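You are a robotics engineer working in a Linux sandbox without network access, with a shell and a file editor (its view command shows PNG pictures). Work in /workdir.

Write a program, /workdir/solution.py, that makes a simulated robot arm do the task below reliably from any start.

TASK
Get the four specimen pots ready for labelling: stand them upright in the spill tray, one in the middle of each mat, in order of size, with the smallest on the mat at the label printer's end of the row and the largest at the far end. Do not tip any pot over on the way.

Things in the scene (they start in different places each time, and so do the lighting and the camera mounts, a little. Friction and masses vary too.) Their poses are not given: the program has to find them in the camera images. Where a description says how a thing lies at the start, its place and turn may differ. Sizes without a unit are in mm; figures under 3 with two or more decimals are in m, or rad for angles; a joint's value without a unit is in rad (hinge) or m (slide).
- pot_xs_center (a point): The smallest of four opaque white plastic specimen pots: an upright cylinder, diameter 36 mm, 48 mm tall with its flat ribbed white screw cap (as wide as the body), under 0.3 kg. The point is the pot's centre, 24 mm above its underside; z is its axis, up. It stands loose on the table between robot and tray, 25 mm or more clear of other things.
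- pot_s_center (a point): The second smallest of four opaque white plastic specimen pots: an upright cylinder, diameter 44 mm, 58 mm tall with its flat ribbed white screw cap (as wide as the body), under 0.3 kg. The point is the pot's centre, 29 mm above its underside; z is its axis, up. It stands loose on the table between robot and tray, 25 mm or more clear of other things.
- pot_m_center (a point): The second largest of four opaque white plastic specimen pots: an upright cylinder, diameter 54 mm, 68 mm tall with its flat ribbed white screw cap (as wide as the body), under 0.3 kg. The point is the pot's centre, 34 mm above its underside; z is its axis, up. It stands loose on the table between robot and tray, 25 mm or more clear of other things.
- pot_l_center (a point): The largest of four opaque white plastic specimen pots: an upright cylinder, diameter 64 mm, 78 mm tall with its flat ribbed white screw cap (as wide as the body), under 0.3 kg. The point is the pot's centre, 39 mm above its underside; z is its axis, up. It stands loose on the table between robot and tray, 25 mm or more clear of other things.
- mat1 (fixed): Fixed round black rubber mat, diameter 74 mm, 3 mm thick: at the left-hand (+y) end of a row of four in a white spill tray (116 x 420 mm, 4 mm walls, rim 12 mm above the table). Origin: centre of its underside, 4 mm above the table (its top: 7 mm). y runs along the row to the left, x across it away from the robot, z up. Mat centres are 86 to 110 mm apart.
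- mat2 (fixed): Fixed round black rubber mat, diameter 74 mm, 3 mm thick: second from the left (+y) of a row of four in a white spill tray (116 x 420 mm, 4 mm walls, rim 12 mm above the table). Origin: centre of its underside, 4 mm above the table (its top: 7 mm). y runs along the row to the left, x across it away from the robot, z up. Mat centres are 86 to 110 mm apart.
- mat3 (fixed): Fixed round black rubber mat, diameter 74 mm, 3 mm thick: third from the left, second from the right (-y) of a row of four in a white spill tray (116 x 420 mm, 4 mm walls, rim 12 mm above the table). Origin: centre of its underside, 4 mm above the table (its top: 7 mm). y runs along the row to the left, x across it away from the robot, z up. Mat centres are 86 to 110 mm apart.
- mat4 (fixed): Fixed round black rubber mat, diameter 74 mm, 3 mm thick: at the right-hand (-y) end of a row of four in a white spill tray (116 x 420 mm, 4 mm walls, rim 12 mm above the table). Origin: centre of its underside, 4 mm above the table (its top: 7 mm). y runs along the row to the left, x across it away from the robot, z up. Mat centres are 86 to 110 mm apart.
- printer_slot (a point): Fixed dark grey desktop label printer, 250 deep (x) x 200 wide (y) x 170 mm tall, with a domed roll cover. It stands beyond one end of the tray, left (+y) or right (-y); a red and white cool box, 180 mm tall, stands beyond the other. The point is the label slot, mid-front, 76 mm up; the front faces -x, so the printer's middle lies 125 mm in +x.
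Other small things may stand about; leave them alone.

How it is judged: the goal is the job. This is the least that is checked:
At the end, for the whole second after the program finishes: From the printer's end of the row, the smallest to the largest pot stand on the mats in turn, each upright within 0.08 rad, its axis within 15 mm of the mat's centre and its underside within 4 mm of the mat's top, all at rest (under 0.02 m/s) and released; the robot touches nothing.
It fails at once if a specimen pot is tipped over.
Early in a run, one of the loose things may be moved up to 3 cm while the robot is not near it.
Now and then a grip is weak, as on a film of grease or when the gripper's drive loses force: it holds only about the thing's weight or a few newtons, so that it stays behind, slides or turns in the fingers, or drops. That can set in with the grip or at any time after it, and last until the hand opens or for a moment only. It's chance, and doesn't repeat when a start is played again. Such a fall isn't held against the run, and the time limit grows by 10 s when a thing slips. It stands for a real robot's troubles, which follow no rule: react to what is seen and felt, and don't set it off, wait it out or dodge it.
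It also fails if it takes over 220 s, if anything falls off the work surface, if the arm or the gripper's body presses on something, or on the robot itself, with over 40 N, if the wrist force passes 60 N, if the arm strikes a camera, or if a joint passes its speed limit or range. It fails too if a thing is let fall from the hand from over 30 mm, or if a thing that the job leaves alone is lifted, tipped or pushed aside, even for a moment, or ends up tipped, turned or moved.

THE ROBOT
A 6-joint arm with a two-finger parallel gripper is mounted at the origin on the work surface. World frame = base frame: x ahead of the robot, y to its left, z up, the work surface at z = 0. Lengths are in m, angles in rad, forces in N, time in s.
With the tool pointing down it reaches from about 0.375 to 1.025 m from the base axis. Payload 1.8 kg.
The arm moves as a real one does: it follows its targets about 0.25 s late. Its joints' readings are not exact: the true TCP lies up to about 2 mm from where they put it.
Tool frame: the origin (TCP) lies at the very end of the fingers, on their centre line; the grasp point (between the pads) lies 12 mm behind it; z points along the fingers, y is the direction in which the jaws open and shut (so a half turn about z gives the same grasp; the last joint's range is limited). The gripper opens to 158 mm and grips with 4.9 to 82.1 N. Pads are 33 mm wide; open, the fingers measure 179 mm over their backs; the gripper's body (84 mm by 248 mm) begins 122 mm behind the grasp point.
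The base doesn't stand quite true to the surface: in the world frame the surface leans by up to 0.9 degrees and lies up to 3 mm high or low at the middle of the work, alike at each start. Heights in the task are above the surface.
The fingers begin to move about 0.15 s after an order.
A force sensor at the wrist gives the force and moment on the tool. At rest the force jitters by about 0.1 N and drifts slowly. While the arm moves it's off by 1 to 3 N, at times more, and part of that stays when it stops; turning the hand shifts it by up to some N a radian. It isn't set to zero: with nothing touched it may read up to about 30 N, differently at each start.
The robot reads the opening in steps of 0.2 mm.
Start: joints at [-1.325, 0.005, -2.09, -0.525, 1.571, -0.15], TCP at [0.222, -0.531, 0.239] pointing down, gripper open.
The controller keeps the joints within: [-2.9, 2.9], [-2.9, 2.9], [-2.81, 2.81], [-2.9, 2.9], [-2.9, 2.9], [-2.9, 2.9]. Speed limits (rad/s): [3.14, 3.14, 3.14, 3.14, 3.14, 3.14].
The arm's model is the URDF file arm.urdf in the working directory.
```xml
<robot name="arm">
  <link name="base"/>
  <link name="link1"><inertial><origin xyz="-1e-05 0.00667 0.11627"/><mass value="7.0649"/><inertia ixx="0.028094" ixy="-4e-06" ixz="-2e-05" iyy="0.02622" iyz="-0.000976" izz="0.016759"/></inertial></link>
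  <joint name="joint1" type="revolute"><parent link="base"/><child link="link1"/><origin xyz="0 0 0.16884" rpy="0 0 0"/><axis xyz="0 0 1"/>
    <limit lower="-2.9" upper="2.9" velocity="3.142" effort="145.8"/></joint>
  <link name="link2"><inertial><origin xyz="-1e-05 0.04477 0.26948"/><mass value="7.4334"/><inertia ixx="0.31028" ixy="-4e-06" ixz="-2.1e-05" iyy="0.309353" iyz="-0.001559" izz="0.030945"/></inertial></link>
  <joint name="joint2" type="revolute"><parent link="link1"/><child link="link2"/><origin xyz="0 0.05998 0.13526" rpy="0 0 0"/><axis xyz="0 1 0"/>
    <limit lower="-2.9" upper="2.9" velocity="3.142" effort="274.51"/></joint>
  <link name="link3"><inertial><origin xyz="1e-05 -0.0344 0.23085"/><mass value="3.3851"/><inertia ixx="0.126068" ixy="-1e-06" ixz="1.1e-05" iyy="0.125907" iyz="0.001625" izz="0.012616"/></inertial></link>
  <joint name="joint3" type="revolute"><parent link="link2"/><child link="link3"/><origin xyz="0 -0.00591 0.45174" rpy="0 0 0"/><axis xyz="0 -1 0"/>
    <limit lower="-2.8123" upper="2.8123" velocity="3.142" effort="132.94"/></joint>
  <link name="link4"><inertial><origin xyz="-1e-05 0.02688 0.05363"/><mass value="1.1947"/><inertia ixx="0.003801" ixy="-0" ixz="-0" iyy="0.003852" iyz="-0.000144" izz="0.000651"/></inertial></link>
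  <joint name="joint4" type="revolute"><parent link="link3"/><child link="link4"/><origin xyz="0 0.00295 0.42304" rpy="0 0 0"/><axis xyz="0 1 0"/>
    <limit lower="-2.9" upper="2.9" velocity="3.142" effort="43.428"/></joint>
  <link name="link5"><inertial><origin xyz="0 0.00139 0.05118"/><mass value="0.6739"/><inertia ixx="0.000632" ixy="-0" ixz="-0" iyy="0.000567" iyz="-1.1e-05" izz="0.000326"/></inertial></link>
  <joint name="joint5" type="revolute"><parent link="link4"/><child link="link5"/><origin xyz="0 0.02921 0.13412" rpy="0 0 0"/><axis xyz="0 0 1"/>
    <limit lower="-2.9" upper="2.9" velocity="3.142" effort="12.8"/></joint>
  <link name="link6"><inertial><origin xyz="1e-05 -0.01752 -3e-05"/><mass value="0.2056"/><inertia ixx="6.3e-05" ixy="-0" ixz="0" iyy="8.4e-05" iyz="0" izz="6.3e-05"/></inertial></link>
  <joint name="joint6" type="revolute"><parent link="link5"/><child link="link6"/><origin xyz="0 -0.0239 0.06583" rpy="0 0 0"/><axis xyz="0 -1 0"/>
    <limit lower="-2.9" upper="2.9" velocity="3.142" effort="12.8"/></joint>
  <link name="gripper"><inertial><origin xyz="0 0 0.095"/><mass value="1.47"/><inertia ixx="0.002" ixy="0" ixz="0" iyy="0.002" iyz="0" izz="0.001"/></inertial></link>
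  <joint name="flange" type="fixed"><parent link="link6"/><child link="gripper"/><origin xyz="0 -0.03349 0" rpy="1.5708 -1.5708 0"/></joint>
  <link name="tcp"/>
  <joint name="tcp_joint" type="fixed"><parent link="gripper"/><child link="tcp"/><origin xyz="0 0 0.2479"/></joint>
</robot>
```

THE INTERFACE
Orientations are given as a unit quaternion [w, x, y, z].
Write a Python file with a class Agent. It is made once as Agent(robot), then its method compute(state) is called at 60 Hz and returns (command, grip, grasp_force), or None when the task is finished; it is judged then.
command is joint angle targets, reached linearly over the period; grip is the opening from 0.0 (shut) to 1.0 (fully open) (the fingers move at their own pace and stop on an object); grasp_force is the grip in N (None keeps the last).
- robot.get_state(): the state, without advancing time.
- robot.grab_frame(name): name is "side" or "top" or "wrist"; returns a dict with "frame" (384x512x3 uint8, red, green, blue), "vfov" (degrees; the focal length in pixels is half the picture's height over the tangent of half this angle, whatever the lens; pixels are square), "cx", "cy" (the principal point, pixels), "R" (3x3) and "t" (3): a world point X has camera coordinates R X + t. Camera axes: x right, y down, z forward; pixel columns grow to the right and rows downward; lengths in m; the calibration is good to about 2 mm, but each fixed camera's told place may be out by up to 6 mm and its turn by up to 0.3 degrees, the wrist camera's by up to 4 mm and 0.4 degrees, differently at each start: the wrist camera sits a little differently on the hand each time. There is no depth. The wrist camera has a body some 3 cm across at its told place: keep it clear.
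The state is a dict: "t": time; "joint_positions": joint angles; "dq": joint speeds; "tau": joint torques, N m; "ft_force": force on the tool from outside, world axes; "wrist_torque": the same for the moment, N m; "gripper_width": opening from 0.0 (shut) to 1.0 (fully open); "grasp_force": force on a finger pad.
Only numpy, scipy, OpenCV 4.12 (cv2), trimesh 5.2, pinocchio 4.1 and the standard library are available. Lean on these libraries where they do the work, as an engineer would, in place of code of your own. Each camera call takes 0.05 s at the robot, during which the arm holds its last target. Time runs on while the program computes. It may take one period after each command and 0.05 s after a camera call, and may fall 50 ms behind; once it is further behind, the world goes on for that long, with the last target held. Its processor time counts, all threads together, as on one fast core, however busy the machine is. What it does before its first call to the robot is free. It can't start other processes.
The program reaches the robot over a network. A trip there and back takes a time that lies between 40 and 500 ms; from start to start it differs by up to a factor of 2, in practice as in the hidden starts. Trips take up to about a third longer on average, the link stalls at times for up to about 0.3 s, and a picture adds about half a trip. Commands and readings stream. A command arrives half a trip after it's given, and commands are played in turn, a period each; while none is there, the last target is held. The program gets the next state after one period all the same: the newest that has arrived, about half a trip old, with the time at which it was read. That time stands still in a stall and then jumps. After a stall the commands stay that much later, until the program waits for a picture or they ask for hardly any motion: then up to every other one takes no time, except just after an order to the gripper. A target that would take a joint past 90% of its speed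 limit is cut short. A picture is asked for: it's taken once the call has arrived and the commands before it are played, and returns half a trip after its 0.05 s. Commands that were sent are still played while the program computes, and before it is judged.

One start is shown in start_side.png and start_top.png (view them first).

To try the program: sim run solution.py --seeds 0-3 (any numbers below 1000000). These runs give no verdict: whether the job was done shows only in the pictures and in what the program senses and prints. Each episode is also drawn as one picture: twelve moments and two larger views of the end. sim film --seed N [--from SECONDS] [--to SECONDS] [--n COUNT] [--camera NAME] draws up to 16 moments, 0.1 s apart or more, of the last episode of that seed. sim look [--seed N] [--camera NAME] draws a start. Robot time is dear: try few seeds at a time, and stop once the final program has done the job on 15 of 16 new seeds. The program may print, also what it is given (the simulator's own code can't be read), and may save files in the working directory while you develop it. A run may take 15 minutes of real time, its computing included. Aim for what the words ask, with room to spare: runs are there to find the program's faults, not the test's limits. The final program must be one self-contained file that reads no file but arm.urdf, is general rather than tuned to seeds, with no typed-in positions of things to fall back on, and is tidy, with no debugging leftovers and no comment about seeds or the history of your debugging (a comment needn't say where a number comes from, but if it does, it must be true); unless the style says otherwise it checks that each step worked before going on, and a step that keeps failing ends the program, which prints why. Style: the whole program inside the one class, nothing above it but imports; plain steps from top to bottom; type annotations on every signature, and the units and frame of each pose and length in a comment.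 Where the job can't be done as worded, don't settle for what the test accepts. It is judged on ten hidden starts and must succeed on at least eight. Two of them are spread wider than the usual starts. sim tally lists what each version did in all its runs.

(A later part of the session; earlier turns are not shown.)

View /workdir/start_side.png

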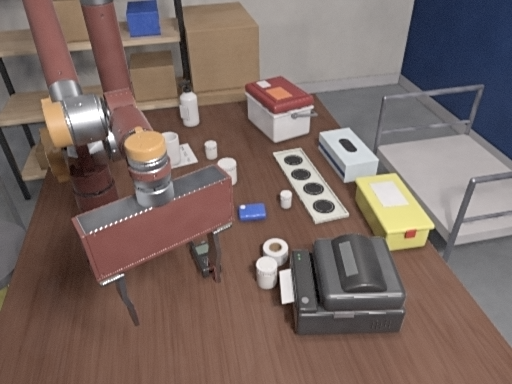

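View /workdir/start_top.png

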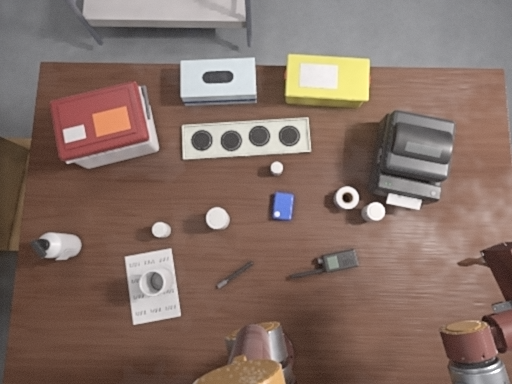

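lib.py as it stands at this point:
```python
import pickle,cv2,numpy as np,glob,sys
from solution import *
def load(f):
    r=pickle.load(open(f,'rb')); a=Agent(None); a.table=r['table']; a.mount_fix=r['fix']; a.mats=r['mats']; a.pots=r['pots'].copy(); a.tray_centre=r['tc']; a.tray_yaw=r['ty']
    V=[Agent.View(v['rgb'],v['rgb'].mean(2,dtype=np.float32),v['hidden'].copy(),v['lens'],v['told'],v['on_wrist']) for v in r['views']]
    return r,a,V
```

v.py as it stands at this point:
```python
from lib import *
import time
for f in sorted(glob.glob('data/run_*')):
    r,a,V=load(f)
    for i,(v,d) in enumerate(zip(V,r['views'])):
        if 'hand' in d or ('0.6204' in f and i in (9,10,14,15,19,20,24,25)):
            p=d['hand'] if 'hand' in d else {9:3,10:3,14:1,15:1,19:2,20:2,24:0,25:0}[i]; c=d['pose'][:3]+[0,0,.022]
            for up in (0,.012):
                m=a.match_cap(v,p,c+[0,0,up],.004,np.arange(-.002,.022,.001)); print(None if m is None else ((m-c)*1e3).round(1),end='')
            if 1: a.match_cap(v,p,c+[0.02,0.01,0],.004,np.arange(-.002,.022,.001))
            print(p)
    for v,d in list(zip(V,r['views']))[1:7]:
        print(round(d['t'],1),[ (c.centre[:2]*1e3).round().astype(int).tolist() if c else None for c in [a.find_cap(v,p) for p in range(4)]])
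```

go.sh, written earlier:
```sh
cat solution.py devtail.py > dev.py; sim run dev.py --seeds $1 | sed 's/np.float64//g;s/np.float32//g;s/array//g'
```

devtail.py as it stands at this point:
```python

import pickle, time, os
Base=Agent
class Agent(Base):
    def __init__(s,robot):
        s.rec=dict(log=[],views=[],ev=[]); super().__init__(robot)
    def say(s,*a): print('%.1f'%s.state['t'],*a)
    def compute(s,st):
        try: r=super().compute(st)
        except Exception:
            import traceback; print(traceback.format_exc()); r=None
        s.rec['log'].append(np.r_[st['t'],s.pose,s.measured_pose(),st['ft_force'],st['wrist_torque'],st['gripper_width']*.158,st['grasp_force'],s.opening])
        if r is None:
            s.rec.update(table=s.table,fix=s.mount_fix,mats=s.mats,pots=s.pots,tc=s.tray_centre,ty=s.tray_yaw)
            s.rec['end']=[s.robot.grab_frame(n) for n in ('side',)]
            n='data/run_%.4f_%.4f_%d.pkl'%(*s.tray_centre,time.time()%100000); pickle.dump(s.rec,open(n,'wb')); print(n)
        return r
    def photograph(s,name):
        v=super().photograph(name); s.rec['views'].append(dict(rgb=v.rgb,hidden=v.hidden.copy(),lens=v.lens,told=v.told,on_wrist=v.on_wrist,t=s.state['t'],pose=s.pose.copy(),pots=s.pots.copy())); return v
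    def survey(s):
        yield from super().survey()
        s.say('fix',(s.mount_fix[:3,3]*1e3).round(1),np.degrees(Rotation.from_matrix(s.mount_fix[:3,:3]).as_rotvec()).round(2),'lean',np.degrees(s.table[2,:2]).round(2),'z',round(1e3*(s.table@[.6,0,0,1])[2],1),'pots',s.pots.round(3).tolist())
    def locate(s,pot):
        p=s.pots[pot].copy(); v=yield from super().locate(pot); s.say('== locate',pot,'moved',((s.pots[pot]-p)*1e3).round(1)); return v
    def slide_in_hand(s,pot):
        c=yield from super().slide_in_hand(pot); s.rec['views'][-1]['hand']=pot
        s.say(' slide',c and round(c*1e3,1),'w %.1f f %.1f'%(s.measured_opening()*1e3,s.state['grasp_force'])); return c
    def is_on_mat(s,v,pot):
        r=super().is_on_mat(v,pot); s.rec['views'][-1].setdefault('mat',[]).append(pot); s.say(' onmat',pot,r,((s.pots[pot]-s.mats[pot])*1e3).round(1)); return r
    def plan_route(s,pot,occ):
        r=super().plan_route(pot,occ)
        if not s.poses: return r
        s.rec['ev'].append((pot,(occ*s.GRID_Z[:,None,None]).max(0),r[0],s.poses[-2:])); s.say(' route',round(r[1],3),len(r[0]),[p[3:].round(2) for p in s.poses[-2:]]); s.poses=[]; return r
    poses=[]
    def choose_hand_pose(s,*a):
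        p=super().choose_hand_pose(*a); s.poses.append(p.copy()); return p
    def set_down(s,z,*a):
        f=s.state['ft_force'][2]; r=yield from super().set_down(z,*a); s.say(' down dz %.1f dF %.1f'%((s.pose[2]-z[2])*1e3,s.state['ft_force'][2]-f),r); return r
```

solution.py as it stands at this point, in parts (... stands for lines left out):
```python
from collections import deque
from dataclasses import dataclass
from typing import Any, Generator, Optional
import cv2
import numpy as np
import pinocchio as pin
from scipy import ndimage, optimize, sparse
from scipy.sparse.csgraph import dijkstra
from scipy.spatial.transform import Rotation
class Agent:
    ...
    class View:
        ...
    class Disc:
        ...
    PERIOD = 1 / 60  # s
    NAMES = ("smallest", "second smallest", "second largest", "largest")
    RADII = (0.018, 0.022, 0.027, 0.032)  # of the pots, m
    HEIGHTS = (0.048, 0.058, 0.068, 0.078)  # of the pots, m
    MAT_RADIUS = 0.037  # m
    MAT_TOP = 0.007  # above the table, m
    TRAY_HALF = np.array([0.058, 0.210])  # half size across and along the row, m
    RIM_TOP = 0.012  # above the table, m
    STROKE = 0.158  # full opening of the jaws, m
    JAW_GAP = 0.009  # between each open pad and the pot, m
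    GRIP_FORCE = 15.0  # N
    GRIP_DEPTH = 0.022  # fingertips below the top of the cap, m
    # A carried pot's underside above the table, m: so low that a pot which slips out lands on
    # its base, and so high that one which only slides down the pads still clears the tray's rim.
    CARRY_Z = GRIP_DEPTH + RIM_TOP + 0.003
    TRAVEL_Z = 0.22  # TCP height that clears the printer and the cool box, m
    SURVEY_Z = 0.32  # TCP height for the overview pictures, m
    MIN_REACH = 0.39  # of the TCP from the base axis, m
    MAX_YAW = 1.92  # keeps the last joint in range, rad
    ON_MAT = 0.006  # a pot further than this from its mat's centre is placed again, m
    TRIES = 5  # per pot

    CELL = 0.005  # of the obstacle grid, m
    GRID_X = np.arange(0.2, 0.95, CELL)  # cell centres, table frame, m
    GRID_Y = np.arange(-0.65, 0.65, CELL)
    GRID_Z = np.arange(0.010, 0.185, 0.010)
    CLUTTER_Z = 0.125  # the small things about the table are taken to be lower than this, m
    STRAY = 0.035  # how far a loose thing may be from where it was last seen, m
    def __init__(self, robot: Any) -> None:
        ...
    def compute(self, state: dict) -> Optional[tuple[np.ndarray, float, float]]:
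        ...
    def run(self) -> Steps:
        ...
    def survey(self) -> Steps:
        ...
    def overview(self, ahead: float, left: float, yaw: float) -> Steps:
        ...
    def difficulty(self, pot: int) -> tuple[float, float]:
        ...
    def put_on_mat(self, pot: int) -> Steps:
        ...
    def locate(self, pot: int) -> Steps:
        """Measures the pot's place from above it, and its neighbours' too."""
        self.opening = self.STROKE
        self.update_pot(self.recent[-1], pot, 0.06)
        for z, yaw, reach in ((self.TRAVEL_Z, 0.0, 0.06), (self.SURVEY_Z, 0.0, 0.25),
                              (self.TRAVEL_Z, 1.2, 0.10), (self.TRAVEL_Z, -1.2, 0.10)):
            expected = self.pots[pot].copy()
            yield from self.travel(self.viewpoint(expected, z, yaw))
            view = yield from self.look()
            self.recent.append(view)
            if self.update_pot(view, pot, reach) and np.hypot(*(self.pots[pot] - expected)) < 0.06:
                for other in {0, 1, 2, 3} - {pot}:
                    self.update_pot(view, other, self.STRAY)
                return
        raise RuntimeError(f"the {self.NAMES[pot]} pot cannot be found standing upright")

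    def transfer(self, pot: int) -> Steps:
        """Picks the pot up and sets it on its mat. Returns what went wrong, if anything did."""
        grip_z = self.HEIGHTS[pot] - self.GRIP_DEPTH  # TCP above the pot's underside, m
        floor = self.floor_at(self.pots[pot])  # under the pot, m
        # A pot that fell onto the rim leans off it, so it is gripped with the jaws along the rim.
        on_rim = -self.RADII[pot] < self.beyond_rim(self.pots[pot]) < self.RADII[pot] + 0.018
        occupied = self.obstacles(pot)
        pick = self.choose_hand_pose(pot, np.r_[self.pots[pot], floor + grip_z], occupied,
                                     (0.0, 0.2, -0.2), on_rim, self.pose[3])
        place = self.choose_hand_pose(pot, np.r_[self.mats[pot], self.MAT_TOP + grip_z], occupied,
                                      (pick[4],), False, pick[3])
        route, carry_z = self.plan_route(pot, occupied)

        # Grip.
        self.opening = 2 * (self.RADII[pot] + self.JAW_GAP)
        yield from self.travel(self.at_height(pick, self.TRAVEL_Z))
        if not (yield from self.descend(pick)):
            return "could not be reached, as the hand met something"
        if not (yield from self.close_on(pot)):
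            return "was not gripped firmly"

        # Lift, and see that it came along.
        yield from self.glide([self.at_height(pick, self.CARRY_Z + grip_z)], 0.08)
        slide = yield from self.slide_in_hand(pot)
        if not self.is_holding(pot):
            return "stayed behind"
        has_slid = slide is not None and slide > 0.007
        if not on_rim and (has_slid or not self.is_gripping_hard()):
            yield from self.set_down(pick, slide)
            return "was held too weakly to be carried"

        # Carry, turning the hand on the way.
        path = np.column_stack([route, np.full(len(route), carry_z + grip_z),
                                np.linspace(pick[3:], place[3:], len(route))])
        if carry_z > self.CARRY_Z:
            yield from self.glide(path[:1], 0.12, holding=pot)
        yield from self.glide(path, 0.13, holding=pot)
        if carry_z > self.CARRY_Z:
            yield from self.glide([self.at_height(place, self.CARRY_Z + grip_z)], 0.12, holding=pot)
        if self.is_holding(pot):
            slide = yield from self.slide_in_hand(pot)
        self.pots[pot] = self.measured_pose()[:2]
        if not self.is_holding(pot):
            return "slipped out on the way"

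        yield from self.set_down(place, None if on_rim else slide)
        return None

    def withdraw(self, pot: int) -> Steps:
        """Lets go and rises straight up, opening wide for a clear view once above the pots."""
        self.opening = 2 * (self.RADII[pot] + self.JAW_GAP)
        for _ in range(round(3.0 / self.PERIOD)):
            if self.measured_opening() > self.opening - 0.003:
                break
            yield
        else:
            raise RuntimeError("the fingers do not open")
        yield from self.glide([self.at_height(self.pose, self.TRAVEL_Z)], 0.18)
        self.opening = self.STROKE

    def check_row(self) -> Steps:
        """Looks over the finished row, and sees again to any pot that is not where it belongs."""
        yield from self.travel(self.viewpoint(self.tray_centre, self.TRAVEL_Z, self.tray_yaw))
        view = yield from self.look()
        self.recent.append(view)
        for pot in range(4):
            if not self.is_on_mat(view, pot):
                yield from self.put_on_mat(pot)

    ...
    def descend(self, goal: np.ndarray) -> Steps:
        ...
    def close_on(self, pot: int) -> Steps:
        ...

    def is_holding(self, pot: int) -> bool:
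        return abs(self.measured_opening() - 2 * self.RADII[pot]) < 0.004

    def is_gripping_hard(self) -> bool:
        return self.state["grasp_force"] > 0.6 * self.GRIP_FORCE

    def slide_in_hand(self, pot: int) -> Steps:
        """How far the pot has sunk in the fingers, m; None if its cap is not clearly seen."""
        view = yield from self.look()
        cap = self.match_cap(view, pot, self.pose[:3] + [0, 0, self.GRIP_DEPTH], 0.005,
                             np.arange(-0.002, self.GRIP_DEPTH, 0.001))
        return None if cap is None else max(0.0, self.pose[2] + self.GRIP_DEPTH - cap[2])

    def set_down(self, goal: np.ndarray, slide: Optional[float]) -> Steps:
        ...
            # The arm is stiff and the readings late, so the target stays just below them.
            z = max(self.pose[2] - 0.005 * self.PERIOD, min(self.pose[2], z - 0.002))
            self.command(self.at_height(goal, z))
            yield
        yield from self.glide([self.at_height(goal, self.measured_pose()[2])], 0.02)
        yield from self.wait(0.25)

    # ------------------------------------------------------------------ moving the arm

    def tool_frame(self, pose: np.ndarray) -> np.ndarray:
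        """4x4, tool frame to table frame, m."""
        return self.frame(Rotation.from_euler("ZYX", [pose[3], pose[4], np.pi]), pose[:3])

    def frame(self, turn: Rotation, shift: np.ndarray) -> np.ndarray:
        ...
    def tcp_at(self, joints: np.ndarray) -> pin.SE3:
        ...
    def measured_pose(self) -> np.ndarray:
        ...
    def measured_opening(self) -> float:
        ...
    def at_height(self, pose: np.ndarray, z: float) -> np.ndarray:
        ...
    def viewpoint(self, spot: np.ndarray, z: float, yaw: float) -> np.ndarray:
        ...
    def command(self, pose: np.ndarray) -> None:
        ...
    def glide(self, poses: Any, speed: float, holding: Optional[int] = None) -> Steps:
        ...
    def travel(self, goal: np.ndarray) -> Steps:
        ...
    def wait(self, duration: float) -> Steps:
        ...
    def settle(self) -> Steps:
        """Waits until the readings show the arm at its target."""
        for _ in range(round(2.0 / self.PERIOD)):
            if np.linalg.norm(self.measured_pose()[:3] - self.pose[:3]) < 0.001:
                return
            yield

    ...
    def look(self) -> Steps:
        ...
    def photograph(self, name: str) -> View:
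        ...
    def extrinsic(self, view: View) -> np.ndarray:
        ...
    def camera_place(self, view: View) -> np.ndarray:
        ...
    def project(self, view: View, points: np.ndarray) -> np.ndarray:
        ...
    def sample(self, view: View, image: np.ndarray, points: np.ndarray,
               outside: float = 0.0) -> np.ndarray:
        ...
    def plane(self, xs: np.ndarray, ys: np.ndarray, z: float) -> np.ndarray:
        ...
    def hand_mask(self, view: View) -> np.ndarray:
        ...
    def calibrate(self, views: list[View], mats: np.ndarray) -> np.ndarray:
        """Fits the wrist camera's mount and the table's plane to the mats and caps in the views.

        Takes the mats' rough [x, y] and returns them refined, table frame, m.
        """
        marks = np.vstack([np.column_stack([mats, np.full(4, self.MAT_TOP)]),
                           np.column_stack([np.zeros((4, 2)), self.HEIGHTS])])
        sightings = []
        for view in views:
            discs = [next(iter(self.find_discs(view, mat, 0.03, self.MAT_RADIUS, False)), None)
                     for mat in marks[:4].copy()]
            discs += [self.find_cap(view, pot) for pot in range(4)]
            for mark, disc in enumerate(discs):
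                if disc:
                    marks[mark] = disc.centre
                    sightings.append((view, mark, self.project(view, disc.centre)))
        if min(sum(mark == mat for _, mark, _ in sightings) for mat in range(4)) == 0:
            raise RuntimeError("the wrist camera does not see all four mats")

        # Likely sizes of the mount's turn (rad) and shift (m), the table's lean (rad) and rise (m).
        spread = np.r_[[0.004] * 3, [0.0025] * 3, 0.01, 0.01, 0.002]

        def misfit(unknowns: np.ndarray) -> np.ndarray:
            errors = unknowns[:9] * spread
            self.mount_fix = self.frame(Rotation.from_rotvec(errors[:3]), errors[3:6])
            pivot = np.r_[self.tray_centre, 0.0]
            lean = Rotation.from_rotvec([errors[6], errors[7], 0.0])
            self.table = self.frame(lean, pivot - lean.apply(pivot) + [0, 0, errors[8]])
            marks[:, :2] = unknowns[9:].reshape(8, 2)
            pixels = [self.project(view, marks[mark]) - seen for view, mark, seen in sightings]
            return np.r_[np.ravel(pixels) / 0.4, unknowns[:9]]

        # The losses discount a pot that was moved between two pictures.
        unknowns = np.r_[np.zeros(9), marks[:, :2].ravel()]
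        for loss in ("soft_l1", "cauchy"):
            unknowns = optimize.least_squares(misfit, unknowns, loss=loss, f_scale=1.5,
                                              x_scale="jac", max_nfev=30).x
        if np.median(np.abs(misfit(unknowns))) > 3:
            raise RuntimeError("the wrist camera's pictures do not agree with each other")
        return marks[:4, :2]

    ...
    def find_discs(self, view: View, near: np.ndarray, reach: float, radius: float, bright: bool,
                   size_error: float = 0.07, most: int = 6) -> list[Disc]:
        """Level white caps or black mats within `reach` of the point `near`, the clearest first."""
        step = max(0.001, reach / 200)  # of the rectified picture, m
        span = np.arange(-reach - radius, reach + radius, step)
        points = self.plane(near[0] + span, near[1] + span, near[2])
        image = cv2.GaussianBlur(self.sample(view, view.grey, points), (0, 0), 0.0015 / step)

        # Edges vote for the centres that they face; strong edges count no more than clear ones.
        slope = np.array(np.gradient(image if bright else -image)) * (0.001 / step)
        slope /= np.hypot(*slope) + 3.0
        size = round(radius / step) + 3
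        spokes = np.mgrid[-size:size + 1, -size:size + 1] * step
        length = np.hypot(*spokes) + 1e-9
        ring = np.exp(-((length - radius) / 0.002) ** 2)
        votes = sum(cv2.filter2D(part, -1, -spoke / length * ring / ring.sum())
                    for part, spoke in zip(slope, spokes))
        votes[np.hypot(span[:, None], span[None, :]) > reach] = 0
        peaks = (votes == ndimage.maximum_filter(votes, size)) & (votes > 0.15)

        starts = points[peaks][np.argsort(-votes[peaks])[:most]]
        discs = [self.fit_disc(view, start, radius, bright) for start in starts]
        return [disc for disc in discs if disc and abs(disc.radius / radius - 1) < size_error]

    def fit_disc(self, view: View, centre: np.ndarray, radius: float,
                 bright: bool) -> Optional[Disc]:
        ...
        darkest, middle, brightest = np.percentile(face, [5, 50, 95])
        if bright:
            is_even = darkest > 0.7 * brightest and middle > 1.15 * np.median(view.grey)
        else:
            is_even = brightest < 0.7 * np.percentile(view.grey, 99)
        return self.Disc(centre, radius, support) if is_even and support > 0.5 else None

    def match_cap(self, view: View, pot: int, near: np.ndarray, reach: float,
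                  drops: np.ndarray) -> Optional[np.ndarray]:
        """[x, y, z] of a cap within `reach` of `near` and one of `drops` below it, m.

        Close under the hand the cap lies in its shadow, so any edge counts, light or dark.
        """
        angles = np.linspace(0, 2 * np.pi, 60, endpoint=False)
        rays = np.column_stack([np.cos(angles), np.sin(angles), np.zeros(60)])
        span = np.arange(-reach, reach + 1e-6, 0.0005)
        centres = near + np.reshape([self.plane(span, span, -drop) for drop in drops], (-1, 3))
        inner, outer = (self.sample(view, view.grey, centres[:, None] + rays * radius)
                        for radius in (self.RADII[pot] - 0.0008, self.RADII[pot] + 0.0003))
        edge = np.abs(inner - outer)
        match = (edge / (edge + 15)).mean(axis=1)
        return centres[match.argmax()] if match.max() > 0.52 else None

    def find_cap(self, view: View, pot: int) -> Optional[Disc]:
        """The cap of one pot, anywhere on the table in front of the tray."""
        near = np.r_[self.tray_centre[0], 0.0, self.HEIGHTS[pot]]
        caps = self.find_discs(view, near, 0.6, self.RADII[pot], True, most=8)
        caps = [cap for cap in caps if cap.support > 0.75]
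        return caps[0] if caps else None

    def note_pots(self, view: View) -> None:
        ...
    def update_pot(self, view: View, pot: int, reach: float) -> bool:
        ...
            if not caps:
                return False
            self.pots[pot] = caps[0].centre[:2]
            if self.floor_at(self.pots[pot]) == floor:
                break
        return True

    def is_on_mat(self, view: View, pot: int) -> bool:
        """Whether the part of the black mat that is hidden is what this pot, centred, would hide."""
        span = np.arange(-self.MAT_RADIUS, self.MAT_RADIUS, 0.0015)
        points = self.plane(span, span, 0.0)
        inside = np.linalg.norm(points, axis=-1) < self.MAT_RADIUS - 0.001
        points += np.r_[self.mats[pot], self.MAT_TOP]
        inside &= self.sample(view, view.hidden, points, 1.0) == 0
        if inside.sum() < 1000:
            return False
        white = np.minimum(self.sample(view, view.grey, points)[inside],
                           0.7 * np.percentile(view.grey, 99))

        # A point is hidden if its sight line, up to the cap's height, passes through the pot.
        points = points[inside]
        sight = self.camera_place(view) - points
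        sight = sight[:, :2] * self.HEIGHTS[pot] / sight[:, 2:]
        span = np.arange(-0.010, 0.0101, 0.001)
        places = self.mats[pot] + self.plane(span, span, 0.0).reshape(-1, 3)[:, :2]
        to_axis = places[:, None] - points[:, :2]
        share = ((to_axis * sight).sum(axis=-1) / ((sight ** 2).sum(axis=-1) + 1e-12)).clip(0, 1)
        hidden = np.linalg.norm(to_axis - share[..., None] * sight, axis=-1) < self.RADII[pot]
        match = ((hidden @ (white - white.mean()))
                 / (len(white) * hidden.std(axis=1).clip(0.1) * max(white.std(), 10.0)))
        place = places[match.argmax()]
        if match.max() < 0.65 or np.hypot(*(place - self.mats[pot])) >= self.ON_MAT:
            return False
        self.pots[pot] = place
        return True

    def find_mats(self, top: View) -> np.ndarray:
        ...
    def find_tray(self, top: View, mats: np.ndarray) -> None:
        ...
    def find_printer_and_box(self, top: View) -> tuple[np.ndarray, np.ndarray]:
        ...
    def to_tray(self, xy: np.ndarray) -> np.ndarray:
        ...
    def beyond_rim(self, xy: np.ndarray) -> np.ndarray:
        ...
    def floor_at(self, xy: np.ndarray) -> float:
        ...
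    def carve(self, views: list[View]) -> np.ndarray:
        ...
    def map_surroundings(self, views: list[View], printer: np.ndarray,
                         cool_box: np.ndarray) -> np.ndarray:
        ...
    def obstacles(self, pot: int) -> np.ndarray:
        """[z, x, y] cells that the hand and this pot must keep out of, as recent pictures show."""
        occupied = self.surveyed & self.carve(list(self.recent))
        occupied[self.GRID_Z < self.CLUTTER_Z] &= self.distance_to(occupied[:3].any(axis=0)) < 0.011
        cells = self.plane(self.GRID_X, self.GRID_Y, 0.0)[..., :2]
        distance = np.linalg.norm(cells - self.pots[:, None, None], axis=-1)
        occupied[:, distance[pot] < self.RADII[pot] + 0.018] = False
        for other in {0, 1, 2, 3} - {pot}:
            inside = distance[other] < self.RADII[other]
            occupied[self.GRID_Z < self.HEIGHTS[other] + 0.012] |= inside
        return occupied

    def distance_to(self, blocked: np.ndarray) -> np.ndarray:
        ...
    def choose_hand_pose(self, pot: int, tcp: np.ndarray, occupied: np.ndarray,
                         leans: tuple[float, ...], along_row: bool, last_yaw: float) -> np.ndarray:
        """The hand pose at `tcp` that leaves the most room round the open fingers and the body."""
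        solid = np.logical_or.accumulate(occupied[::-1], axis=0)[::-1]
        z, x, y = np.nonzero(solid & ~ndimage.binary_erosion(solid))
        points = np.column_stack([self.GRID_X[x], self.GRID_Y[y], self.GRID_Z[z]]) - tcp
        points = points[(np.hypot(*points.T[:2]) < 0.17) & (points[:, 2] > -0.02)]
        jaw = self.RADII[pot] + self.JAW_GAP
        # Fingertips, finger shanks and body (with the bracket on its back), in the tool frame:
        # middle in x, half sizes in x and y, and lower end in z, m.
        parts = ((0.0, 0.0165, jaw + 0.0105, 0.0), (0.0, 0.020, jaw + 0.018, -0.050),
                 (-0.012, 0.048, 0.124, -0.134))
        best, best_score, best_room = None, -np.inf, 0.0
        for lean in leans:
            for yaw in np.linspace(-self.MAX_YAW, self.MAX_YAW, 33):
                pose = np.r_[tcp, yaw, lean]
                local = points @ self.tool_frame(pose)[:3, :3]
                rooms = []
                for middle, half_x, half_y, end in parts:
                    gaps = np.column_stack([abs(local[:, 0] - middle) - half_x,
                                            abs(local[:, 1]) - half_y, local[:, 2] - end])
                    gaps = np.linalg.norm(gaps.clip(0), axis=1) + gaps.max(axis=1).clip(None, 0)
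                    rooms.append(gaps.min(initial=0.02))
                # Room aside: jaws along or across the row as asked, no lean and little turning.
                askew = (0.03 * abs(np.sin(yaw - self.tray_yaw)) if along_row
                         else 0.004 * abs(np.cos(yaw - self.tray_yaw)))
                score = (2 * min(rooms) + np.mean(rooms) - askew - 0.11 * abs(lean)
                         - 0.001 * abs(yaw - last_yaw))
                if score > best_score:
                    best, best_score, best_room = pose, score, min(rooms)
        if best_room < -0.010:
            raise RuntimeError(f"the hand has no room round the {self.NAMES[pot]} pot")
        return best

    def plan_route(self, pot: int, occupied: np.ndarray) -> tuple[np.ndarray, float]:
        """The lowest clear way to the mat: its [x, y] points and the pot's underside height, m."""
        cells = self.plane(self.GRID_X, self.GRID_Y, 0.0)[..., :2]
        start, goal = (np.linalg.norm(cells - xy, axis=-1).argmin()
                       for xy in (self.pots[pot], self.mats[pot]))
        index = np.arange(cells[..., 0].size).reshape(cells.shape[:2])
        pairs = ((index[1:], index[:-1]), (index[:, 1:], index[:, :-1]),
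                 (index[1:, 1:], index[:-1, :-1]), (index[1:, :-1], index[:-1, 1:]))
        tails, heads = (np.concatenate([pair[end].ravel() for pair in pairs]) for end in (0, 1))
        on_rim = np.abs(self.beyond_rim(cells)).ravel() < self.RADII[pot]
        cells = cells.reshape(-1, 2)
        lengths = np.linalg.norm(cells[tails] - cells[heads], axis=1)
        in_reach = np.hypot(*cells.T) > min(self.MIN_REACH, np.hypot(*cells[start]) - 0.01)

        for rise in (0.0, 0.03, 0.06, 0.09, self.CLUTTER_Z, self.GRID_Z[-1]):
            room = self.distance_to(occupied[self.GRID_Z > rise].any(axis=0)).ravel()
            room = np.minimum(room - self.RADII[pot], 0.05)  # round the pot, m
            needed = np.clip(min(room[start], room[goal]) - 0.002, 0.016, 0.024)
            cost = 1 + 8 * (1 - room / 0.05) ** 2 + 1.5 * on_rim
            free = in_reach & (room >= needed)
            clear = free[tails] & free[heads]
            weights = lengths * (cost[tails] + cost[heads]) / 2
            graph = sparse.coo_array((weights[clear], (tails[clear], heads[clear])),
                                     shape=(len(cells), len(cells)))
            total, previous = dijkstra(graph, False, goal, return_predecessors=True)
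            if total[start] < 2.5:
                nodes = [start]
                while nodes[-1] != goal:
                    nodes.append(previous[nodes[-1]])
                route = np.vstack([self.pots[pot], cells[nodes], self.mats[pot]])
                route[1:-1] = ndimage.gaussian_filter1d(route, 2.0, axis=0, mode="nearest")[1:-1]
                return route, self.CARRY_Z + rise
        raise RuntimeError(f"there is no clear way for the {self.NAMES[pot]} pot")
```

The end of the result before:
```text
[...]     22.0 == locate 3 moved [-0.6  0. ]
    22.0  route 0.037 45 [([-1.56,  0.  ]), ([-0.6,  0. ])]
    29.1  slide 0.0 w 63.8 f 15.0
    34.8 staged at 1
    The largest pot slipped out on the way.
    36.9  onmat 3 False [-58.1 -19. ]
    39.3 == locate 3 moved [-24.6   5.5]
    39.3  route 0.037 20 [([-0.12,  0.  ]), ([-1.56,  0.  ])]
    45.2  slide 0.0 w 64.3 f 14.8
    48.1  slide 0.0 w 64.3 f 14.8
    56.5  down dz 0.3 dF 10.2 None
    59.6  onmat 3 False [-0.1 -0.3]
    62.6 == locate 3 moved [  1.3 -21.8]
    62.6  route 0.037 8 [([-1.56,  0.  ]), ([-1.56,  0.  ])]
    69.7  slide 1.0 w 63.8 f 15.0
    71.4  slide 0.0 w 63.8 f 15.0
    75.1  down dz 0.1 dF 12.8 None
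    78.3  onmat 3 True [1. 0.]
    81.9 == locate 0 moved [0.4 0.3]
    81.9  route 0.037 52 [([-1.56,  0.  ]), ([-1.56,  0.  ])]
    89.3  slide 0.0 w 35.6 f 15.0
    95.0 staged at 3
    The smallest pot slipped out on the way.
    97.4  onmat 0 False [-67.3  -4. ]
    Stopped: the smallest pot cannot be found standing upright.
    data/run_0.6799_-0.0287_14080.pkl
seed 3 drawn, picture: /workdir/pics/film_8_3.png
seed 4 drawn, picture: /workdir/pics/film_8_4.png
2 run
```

```bash
cd /workdir; cat > v.py <<'E'
from lib import *
ims=[]
for f in ('data/run_0.6665_0.0268_14122.pkl','data/run_0.6799_-0.0287_14080.pkl'):
    r,a,V=load(f); ims.append(np.hstack([V[i].rgb[...,::-1] for i in (-5,-4)]+[r['end'][0]['frame'][...,::-1]]))
ims.append(np.hstack([V[i].rgb[...,::-1] for i in (9,10,12)]))
cv2.imwrite('m.png',np.vstack(ims))
E
python3 v.py
```

View /workdir/m.png

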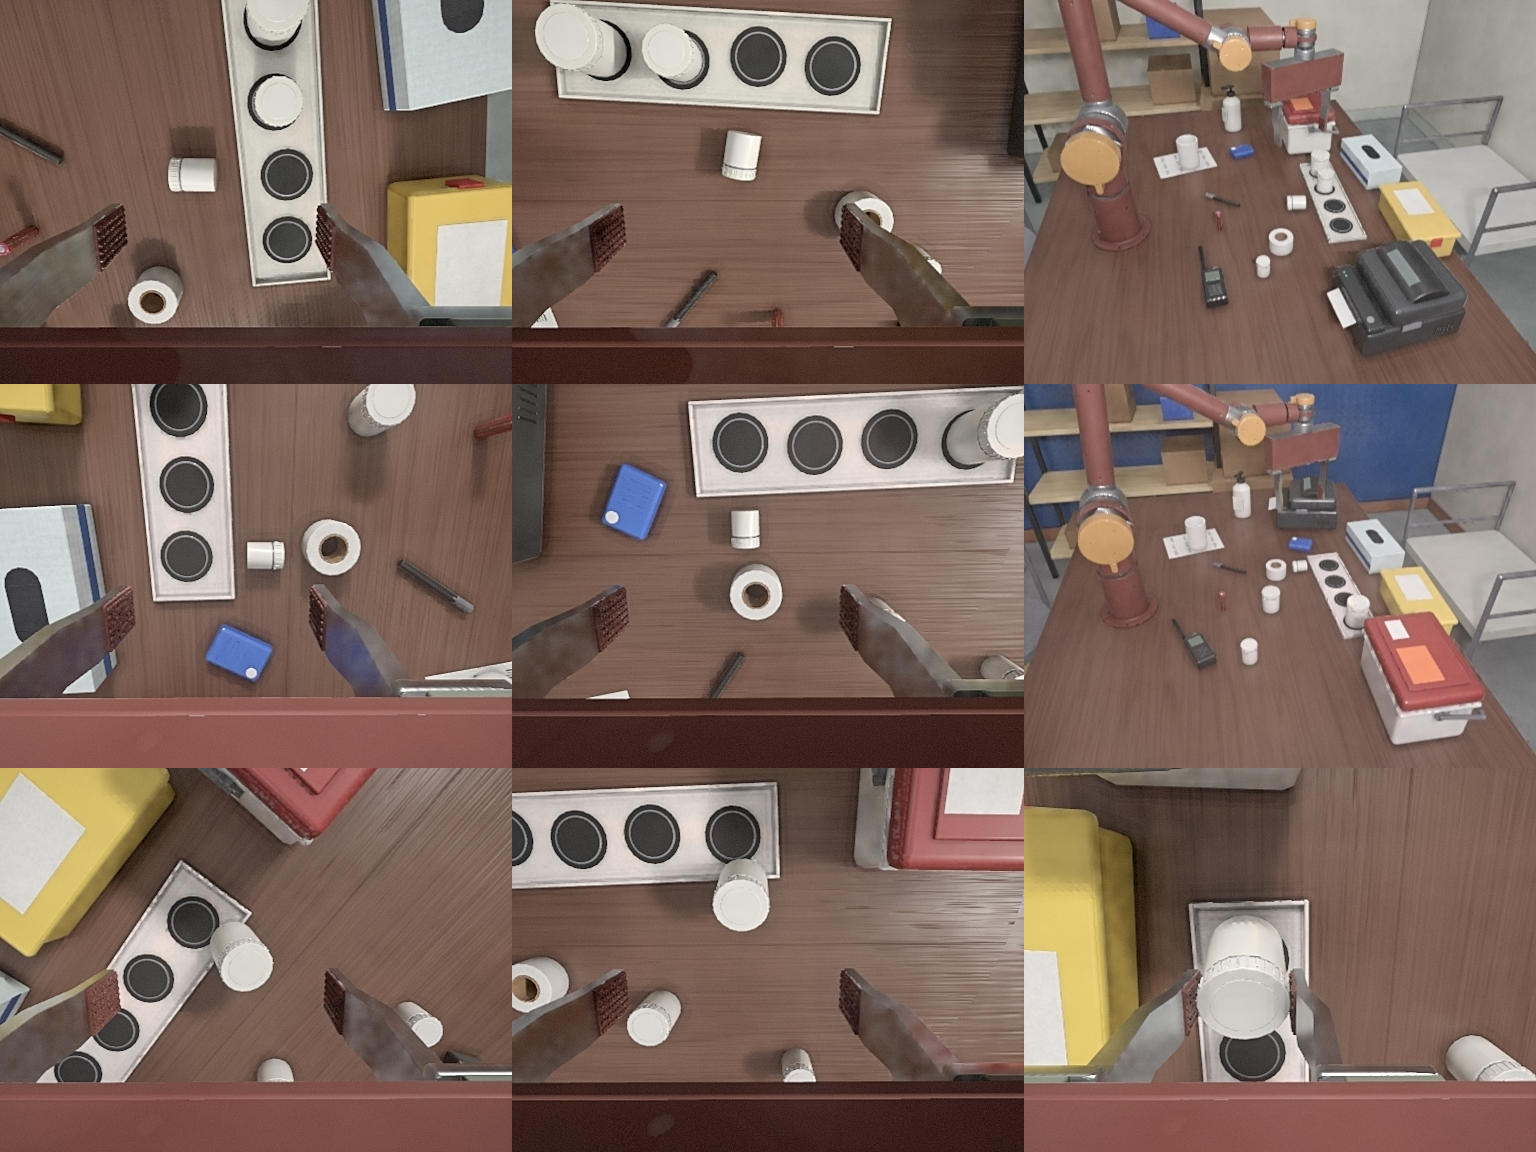

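```bash
cd /workdir; python3 - <<'E'
s=open('solution.py').read()
def rep(a,b):
    global s
    assert s.count(a)==1,a
    s=s.replace(a,b)
def between(a,b,new):
    global s
    i=s.index(a); j=s.index(b,i); s=s[:i]+new+s[j:]
between("        # Lift, and see","    def withdraw",'''        # Lift, and see that it came along. A leaning body hangs lower, so it goes a little higher.
        low_z = self.CARRY_Z + grip_z + 0.05 * abs(pick[4])  # of the TCP, m
        yield from self.glide([self.at_height(pick, low_z)], 0.08)
        view = yield from self.look()
        if not self.is_holding(pot):
            return "stayed behind"
        if not on_rim and (self.has_slid(view, pot) or not self.is_gripping_hard()):
            yield from self.set_down(pot, pick)
            return "was held too weakly to be carried"

        # Carry, turning the hand on the way.
        path = np.column_stack([route, np.full(len(route), low_z + rise),
                                np.linspace(pick[3:], place[3:], len(route))])
        if rise:
            yield from self.glide(path[:1], 0.12, holding=pot)
        yield from self.glide(path, 0.13, holding=pot)
        if rise:
            yield from self.glide([self.at_height(place, low_z)], 0.12, holding=pot)

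        # Set it down.
        if self.is_holding(pot):
            yield from self.set_down(pot, place)
        self.pots[pot] = self.measured_pose()[:2]
        return None if self.is_holding(pot) else "slipped out on the way"

''')
rep("route, carry_z = self.plan_route","route, rise = self.plan_route")
rep("return route, self.CARRY_Z + rise","return route, rise")
rep("its [x, y] points and the pot's underside height, m.","its [x, y] points and its rise above CARRY_Z, m.")
between("    def slide_in_hand","    # ------------------------------------------------------------------ moving",'''    def has_slid(self, view: View, pot: int) -> bool:
        """Whether the cap's outline shows that the pot has sunk in the fingers."""
        angles = np.linspace(0, 2 * np.pi, 60, endpoint=False)
        rays = np.column_stack([np.cos(angles), np.sin(angles), np.zeros(60)])
        span = np.linspace(-0.005, 0.005, 21)
        shifts = np.reshape([self.plane(span, span, z)  # of the cap's centre from the TCP, m
                             for z in np.arange(0.0, self.GRIP_DEPTH + 0.003, 0.001)], (-1, 1, 3))
        inner, outer = (self.sample(view, view.grey, self.pose[:3] + shifts + rays * radius)
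                        for radius in (self.RADII[pot] - 0.0008, self.RADII[pot] + 0.0003))
        # The cap lies in the hand's shadow, so any edge counts, light or dark.
        edge = np.abs(inner - outer)
        match = (edge / (edge + 15)).mean(axis=1)
        return match.max() > 0.52 and shifts[match.argmax(), 0, 2] < self.GRIP_DEPTH - 0.007

    def set_down(self, pot: int, goal: np.ndarray) -> Steps:
        """Lowers the pot to the hand pose `goal`, or until it is felt to stand or slips out."""
        yield from self.settle()
        rest = self.state["ft_force"][2]
        for _ in range(round(20.0 / self.PERIOD)):
            z = self.measured_pose()[2]
            # The arm is stiff and the readings come late, so the target stays only `lead`, m,
            # below them. That bounds the force wherever a pot that has slid touches down.
            lead, touch = (0.0035, 6.0) if z > goal[2] + 0.004 else (0.002, 2.5)
            if (self.state["ft_force"][2] - rest > touch or z < goal[2] - 0.002
                    or not self.is_holding(pot)):
                break
            target = np.clip(z - lead, self.pose[2] - 0.012 * self.PERIOD, self.pose[2])
            self.command(self.at_height(self.pose, target))
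            yield
        else:
            raise RuntimeError(f"the {self.NAMES[pot]} pot cannot be lowered")
        yield from self.glide([self.at_height(self.pose, z)], 0.04)
        yield from self.wait(0.2)

''')
between("    def match_cap","    def find_cap","")
rep('''        """Waits until the readings show the arm at its target."""''','''        """Waits until the readings show the arm at its target."""''')
rep("            self.recent.append(view)\n            if self.update_pot","            self.recent.append(view)\n            if self.is_on_mat(view, pot):\n                return\n            if self.update_pot")
rep("        if inside.sum() < 1000:","        if inside.sum() < 1000 or np.hypot(*(self.pots[pot] - self.mats[pot])) > 0.04:")
rep("0.01, 0.01, 0.002]","0.01, 0.01, 0.004]")
rep("distance[pot] < self.RADII[pot] + 0.018]","distance[pot] < self.RADII[pot] + 0.020]")
rep("    MAX_YAW = 1.92  # keeps the last joint in range, rad\n","    MAX_TWIST = 2.4  # yaw from the TCP's bearing that keeps the last joint in range, rad\n")
rep('''        best, best_score, best_room = None, -np.inf, 0.0
''','''        yaws = np.linspace(-1.92, 1.92, 33)
        yaws = yaws[np.abs(yaws - np.arctan2(tcp[1], tcp[0])) < self.MAX_TWIST]
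        best, best_score, best_room = None, -np.inf, 0.0
''')
rep("for yaw in np.linspace(-self.MAX_YAW, self.MAX_YAW, 33):","for yaw in yaws:")
rep("size_error: float = 0.07, most","size_error: float = 0.07, most")
open('solution.py','w').write(s)
s=open('devtail.py').read()
between("    def slide_in_hand","    def is_on_mat",'''    def has_slid(s,v,pot):
        c=super().has_slid(v,pot); s.rec['views'][-1]['hand']=pot
        if c: s.say(' SLID')
        return c
''')
rep("def set_down(s,z,*a):","def set_down(s,p,z):")
rep("super().set_down(z,*a)","super().set_down(p,z)")
rep("s.state['ft_force'][2]-f),r)","s.state['ft_force'][2]-f),'grip %.1f'%s.state['grasp_force'])")
rep("s.say(' onmat',pot,r,((s.pots[pot]-s.mats[pot])*1e3).round(1)); return r","\n        if np.hypot(*(s.pots[pot]-s.mats[pot]))<.04: s.say(' onmat',pot,r,((s.pots[pot]-s.mats[pot])*1e3).round(1))\n        return r")
open('devtail.py','w').write(s)
E
cat > v.py <<'E'
from solution import *
a=Agent(None); a.joints=np.array([-1.325, 0.005, -2.09, -0.525, 1.571, -0.15]); a.state={'joint_positions':a.joints}; a.pose=a.measured_pose()
worst=np.zeros(6)
rng=np.random.default_rng(0)
for i in range(300):
    r=rng.uniform(.36,.85); b=rng.uniform(-1.05,1.05); y=np.clip(rng.choice([-1.92,1.92,0]),b-2.4,b+2.4)
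    for _ in a.glide([[r*np.cos(b),r*np.sin(b),rng.choice([.025,.32]),y,rng.choice([-.2,.2])]],3.): pass
    worst=np.maximum(worst,abs(a.joints))
    for _ in a.glide([[.6,0,.2,0,0]],3.): pass
print(worst)
E
python3 v.py; sh go.sh 10-15
```

```text
seed 10: ran (109.77 s, 4.03 s of it while the program computed)
  peaks (forces smoothed over 0.04 s; joint_speed as a share of its limit): {'wrist_N': 18.72, 'joint_speed': 0.65}
  printed:
    17.2 fix [-1.3  1.6  2. ] [-0.15 -0.26 -0.17] lean [-0.69  0.12] z -5.4 pots [[0.495, -0.029], [0.423, 0.226], [0.427, 0.045], [0.4, -0.364]]
    19.7 == locate 0 moved [-0.6 -0.4]
    19.7  route 0.0 53 [([-1.44,  0.  ]), ([-1.56,  0.  ])]
    35.2  down dz 1.0 dF 9.6 grip 15.0
    38.0  onmat 0 True [2. 0.]
    41.0 == locate 2 moved [ 0.8 -0.2]
    41.0  route 0.0 46 [([-1.32,  0.  ]), ([-1.56,  0.  ])]
    56.1  down dz 0.7 dF 16.8 grip 15.0
    58.9  onmat 2 True [ 0. -4.]
    61.7 == locate 1 moved [ 0.1 -0.2]
    61.7  route 0.0 94 [([-1.56,  0.  ]), ([-1.56,  0.  ])]
    78.8  down dz 1.4 dF 7.5 grip 15.0
    81.6  onmat 1 True [1. 0.]
    84.4 == locate 3 moved [-0.7  0.5]
    84.4  route 0.0 107 [([-1.32,  0.  ]), ([-1.56,  0.  ])]
    102.2  down dz -0.8 dF 14.7 grip 15.0
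    104.9  onmat 3 True [ 1. -0.]
    107.6  onmat 0 True [ 1. -2.]
    107.6  onmat 1 True [1. 0.]
    107.6  onmat 2 True [ 0. -0.]
    107.6  onmat 3 True [0. 1.]
    Done: the four pots stand on their mats.
    data/run_0.6376_-0.1000_14299.pkl
seed 11: ran (119.89 s, 3.89 s of it while the program computed)
  peaks (forces smoothed over 0.04 s; joint_speed as a share of its limit): {'wrist_N': 12.61, 'joint_speed': 0.61}
  printed:
    18.7 fix [2.4 2.6 2.1] [-0.19  0.1   0.08] lean [-0.79 -0.1 ] z -4.8 pots [[0.4, -0.265], [0.328, -0.343], [0.544, 0.238], [0.567, 0.002]]
    21.1 == locate 3 moved [-0.7 -0.3]
    21.1  route 0.0 43 [([-1.44,  0.  ]), ([-0.36,  0.  ])]
    37.9  down dz 0.7 dF 10.4 grip 15.0
    40.8  onmat 3 True [2. 0.]
    43.9 == locate 0 moved [-0.4 -0.2]
    43.9  route 0.0 89 [([-1.44,  0.  ]), ([-1.44,  0.  ])]
    62.5  down dz 1.4 dF 9.0 grip 15.0
    65.6  onmat 0 True [1. 0.]
    69.4 == locate 1 moved [-0.  -0.1]
    69.4  route 0.0 83 [([-1.44,  0.  ]), ([-1.44,  0.  ])]
    88.0  down dz 1.6 dF 9.6 grip 15.0
    91.1  onmat 1 True [1. 1.]
    93.9 == locate 2 moved [ 0.3 -0.5]
    93.9  route 0.0 76 [([1.08, 0.  ]), ([1.68, 0.  ])]
    111.6  down dz 0.3 dF 11.0 grip 15.0
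    114.6  onmat 2 True [ 0. -1.]
    117.5  onmat 0 True [0. 1.]
    117.5  onmat 1 True [0. 1.]
    117.5  onmat 2 True [ 0. -0.]
    117.5  onmat 3 True [ 2. -1.]
    Done: the four pots stand on their mats.
    data/run_0.6858_0.0044_14310.pkl
seed 12: ran (108.31 s, 3.76 s of it while the program computed)
  peaks (forces smoothed over 0.04 s; joint_speed as a share of its limit): {'wrist_N': 26.0, 'joint_speed': 0.64}
  printed:
    12.5 fix [ 1.6 -0.4  0.6] [-0.06 -0.35  0.08] lean [-0.92  0.  ] z -2.0 pots [[0.462, -0.361], [0.446, 0.105], [0.475, -0.144], [0.43, 0.342]]
    15.8 == locate 3 moved [0.1 0.3]
    15.8  route 0.0 91 [([1.56, 0.  ]), ([1.56, 0.  ])]
    33.2  down dz 1.1 dF 17.4 grip 15.0
    35.9  onmat 3 True [-1. -1.]
    38.9 == locate 1 moved [-0.2  0.4]
    38.9  route 0.0 32 [([1.56, 0.  ]), ([1.56, 0.  ])]
    54.0  down dz 0.9 dF 18.3 grip 15.0
    56.9  onmat 1 True [-1. -1.]
    59.8 == locate 2 moved [-0.2  0.1]
    59.8  route 0.0 51 [([1.56, 0.  ]), ([1.56, 0.  ])]
    75.9  down dz 0.6 dF 22.3 grip 15.0
    78.7  onmat 2 True [-1. -0.]
    81.7 == locate 0 moved [-0.5  0.3]
    81.7  route 0.0 133 [([-0.96,  0.  ]), ([-1.56,  0.  ])]
    100.4  down dz 0.4 dF 15.0 grip 15.0
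    103.3  onmat 0 True [1. 1.]
    106.0  onmat 0 True [0. 2.]
    106.0  onmat 1 True [-1.  1.]
    106.0  onmat 2 True [0. 1.]
    106.0  onmat 3 True [ 0. -0.]
    Done: the four pots stand on their mats.
    data/run_0.5860_0.0989_14296.pkl
seed 13: ran (118.82 s, 3.73 s of it while the program computed)
  peaks (forces smoothed over 0.04 s; joint_speed as a share of its limit): {'wrist_N': 15.29, 'joint_speed': 0.61}
  printed:
    15.7 fix [ 3.4 -0.2  0.9] [ 0.03 -0.    0.06] lean [-0.73 -0.03] z -2.0 pots [[0.426, 0.307], [0.454, -0.069], [0.385, 0.408], [0.395, -0.363]]
    18.4 == locate 1 moved [-0.2  0.4]
    18.4  route 0.0 45 [([1.08, 0.  ]), ([1.56, 0.  ])]
    34.5  down dz 0.6 dF 13.7 grip 15.0
    37.5  onmat 1 True [ 0. -2.]
    40.9 == locate 0 moved [-0.2 -0.3]
    40.9  route 0.0 108 [([1.56, 0.  ]), ([1.56, 0.  ])]
    60.2  down dz 0.6 dF 10.7 grip 15.0
    63.2  onmat 0 True [ 0. -2.]
    67.1 == locate 2 moved [ 0.2 -0.3]
    67.1  route 0.0 90 [([0.84, 0.  ]), ([1.56, 0.  ])]
    85.8  down dz 0.6 dF 14.2 grip 15.0
    88.7  onmat 2 True [ 0. -0.]
    91.9 == locate 3 moved [ 14.3 -19.9]
    91.9  route 0.0 125 [([0.24, 0.  ]), ([1.56, 0.  ])]
    110.7  down dz 0.6 dF 13.0 grip 15.0
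    113.6  onmat 3 True [ 0. -1.]
    116.5  onmat 0 True [ 1. -1.]
    116.5  onmat 1 True [ 0. -0.]
    116.5  onmat 2 True [0. 1.]
    116.5  onmat 3 True [0. 1.]
    Done: the four pots stand on their mats.
    data/run_0.6592_-0.0290_14309.pkl
seed 14: ran (125.57 s, 3.87 s of it while the program computed)
  peaks (forces smoothed over 0.04 s; joint_speed as a share of its limit): {'wrist_N': 14.39, 'joint_speed': 0.62}
  printed:
    12.8 fix [2.3 1.3 1.6] [-0.08 -0.27 -0.02] lean [-0.8   0.18] z -3.0 pots [[0.507, 0.01], [0.447, -0.027], [0.397, -0.382], [0.43, 0.181]]
    16.6 == locate 0 moved [-0.1  0.3]
    16.6  route 0.0 50 [([0.6, 0. ]), ([1.32, 0.  ])]
    32.9  down dz 1.3 dF 10.3 grip 15.0
    36.0  onmat 0 True [ 0. -2.]
    39.0 == locate 1 moved [0.3 0.1]
    39.0  route 0.0 35 [([1.32, 0.  ]), ([1.32, 0.  ])]
    55.3  down dz 1.0 dF 8.6 grip 15.0
    58.5  onmat 1 True [ 0. -2.]
    61.5 == locate 3 moved [-0.   0.1]
    61.5  route 0.0 51 [([1.32, 0.  ]), ([1.32, 0.  ])]
    77.8  down dz 4.0 dF 2.5 grip 15.0
    80.8  onmat 3 True [-2. -2.]
    84.3 == locate 2 moved [-0.   0.4]
    84.3  route 0.0 115 [([-1.2,  0. ]), ([-1.8,  0. ])]
    The second largest pot stayed behind.
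    96.8 == locate 2 moved [-1.7  1.1]
    96.8  route 0.0 115 [([-1.44,  0.  ]), ([-1.8,  0. ])]
    117.2  down dz -0.6 dF 11.4 grip 15.0
    120.2  onmat 2 True [ 1. -0.]
    123.1  onmat 0 True [ 1. -1.]
    123.1  onmat 1 True [ 0. -1.]
    123.1  onmat 2 True [ 1. -0.]
    123.1  onmat 3 True [-1.  2.]
    Done: the four pots stand on their mats.
    data/run_0.6274_-0.0647_14414.pkl
seed 15: ran (113.17 s, 3.73 s of it while the program computed)
  peaks (forces smoothed over 0.04 s; joint_speed as a share of its limit): {'wrist_N': 27.76, 'joint_speed': 0.6}
  printed:
    13.1 fix [-1.5  0.2  1.1] [-0.29 -0.34 -0.03] lean [-0.86 -0.12] z -2.5 pots [[0.539, -0.325], [0.538, -0.029], [0.42, -0.215], [0.498, 0.151]]
    16.9 == locate 1 moved [0.4 0.4]
    16.9  route 0.0 45 [([-1.56,  0.  ]), ([-1.56,  0.  ])]
    34.7  down dz 0.5 dF 11.9 grip 15.0
    38.0  onmat 1 True [ 1. -1.]
    41.1 == locate 0 moved [-0.5  0.5]
    41.1  route 0.0 27 [([-1.56,  0.  ]), ([-1.56,  0.  ])]
    58.3  down dz 0.7 dF 11.4 grip 15.0
    61.6  onmat 0 True [2. 0.]
    64.7 == locate 2 moved [0.7 0.5]
    64.7  route 0.0 51 [([-1.56,  0.  ]), ([-1.56,  0.  ])]
    81.1  down dz 7.7 dF 21.1 grip 15.0
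    84.2  onmat 2 True [ 1. -0.]
    87.3 == locate 3 moved [ 0.1 -0.4]
    87.3  route 0.0 44 [([-0.96,  0.  ]), ([-1.56,  0.  ])]
    104.5  down dz 0.7 dF 18.3 grip 15.0
    107.6  onmat 3 True [ 0. -0.]
    110.6  onmat 0 True [ 2. -2.]
    110.6  onmat 1 True [ 1. -1.]
    110.6  onmat 2 True [ 0. -0.]
    110.6  onmat 3 True [ 0. -0.]
    Done: the four pots stand on their mats.
    data/run_0.6647_-0.1378_14400.pkl
seed 10 drawn, picture: /workdir/pics/film_14_10.png
seed 11 drawn, picture: /workdir/pics/film_14_11.png
seed 12 drawn, picture: /workdir/pics/film_14_12.png
seed 13 drawn, picture: /workdir/pics/film_14_13.png
seed 14 drawn, picture: /workdir/pics/film_14_14.png
seed 15 drawn, picture: /workdir/pics/film_14_15.png
6 run
Traceback (most recent call last):
  File "/workdir/v.py", line 7, in <module>
    for _ in a.glide([[r*np.cos(b),r*np.sin(b),rng.choice([.025,.32]),y,rng.choice([-.2,.2])]],3.): pass
             ~~~~~~~^^^^^^^^^^^^^^^^^^^^^^^^^^^^^^^^^^^^^^^^^^^^^^^^^^^^^^^^^^^^^^^^^^^^^^^^^^^^^^
  File "/workdir/solution.py", line 381, in glide
    self.command(np.array([np.interp(done, share, column) for column in path.T]))
    ~~~~~~~~~~~~^^^^^^^^^^^^^^^^^^^^^^^^^^^^^^^^^^^^^^^^^^^^^^^^^^^^^^^^^^^^^^^^^
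  File "/workdir/solution.py", line 362, in command
    raise RuntimeError(f"the hand pose {pose.round(3)} is out of reach")
RuntimeError: the hand pose [ 0.371 -0.013  0.029 -1.873  0.195] is out of reach
```

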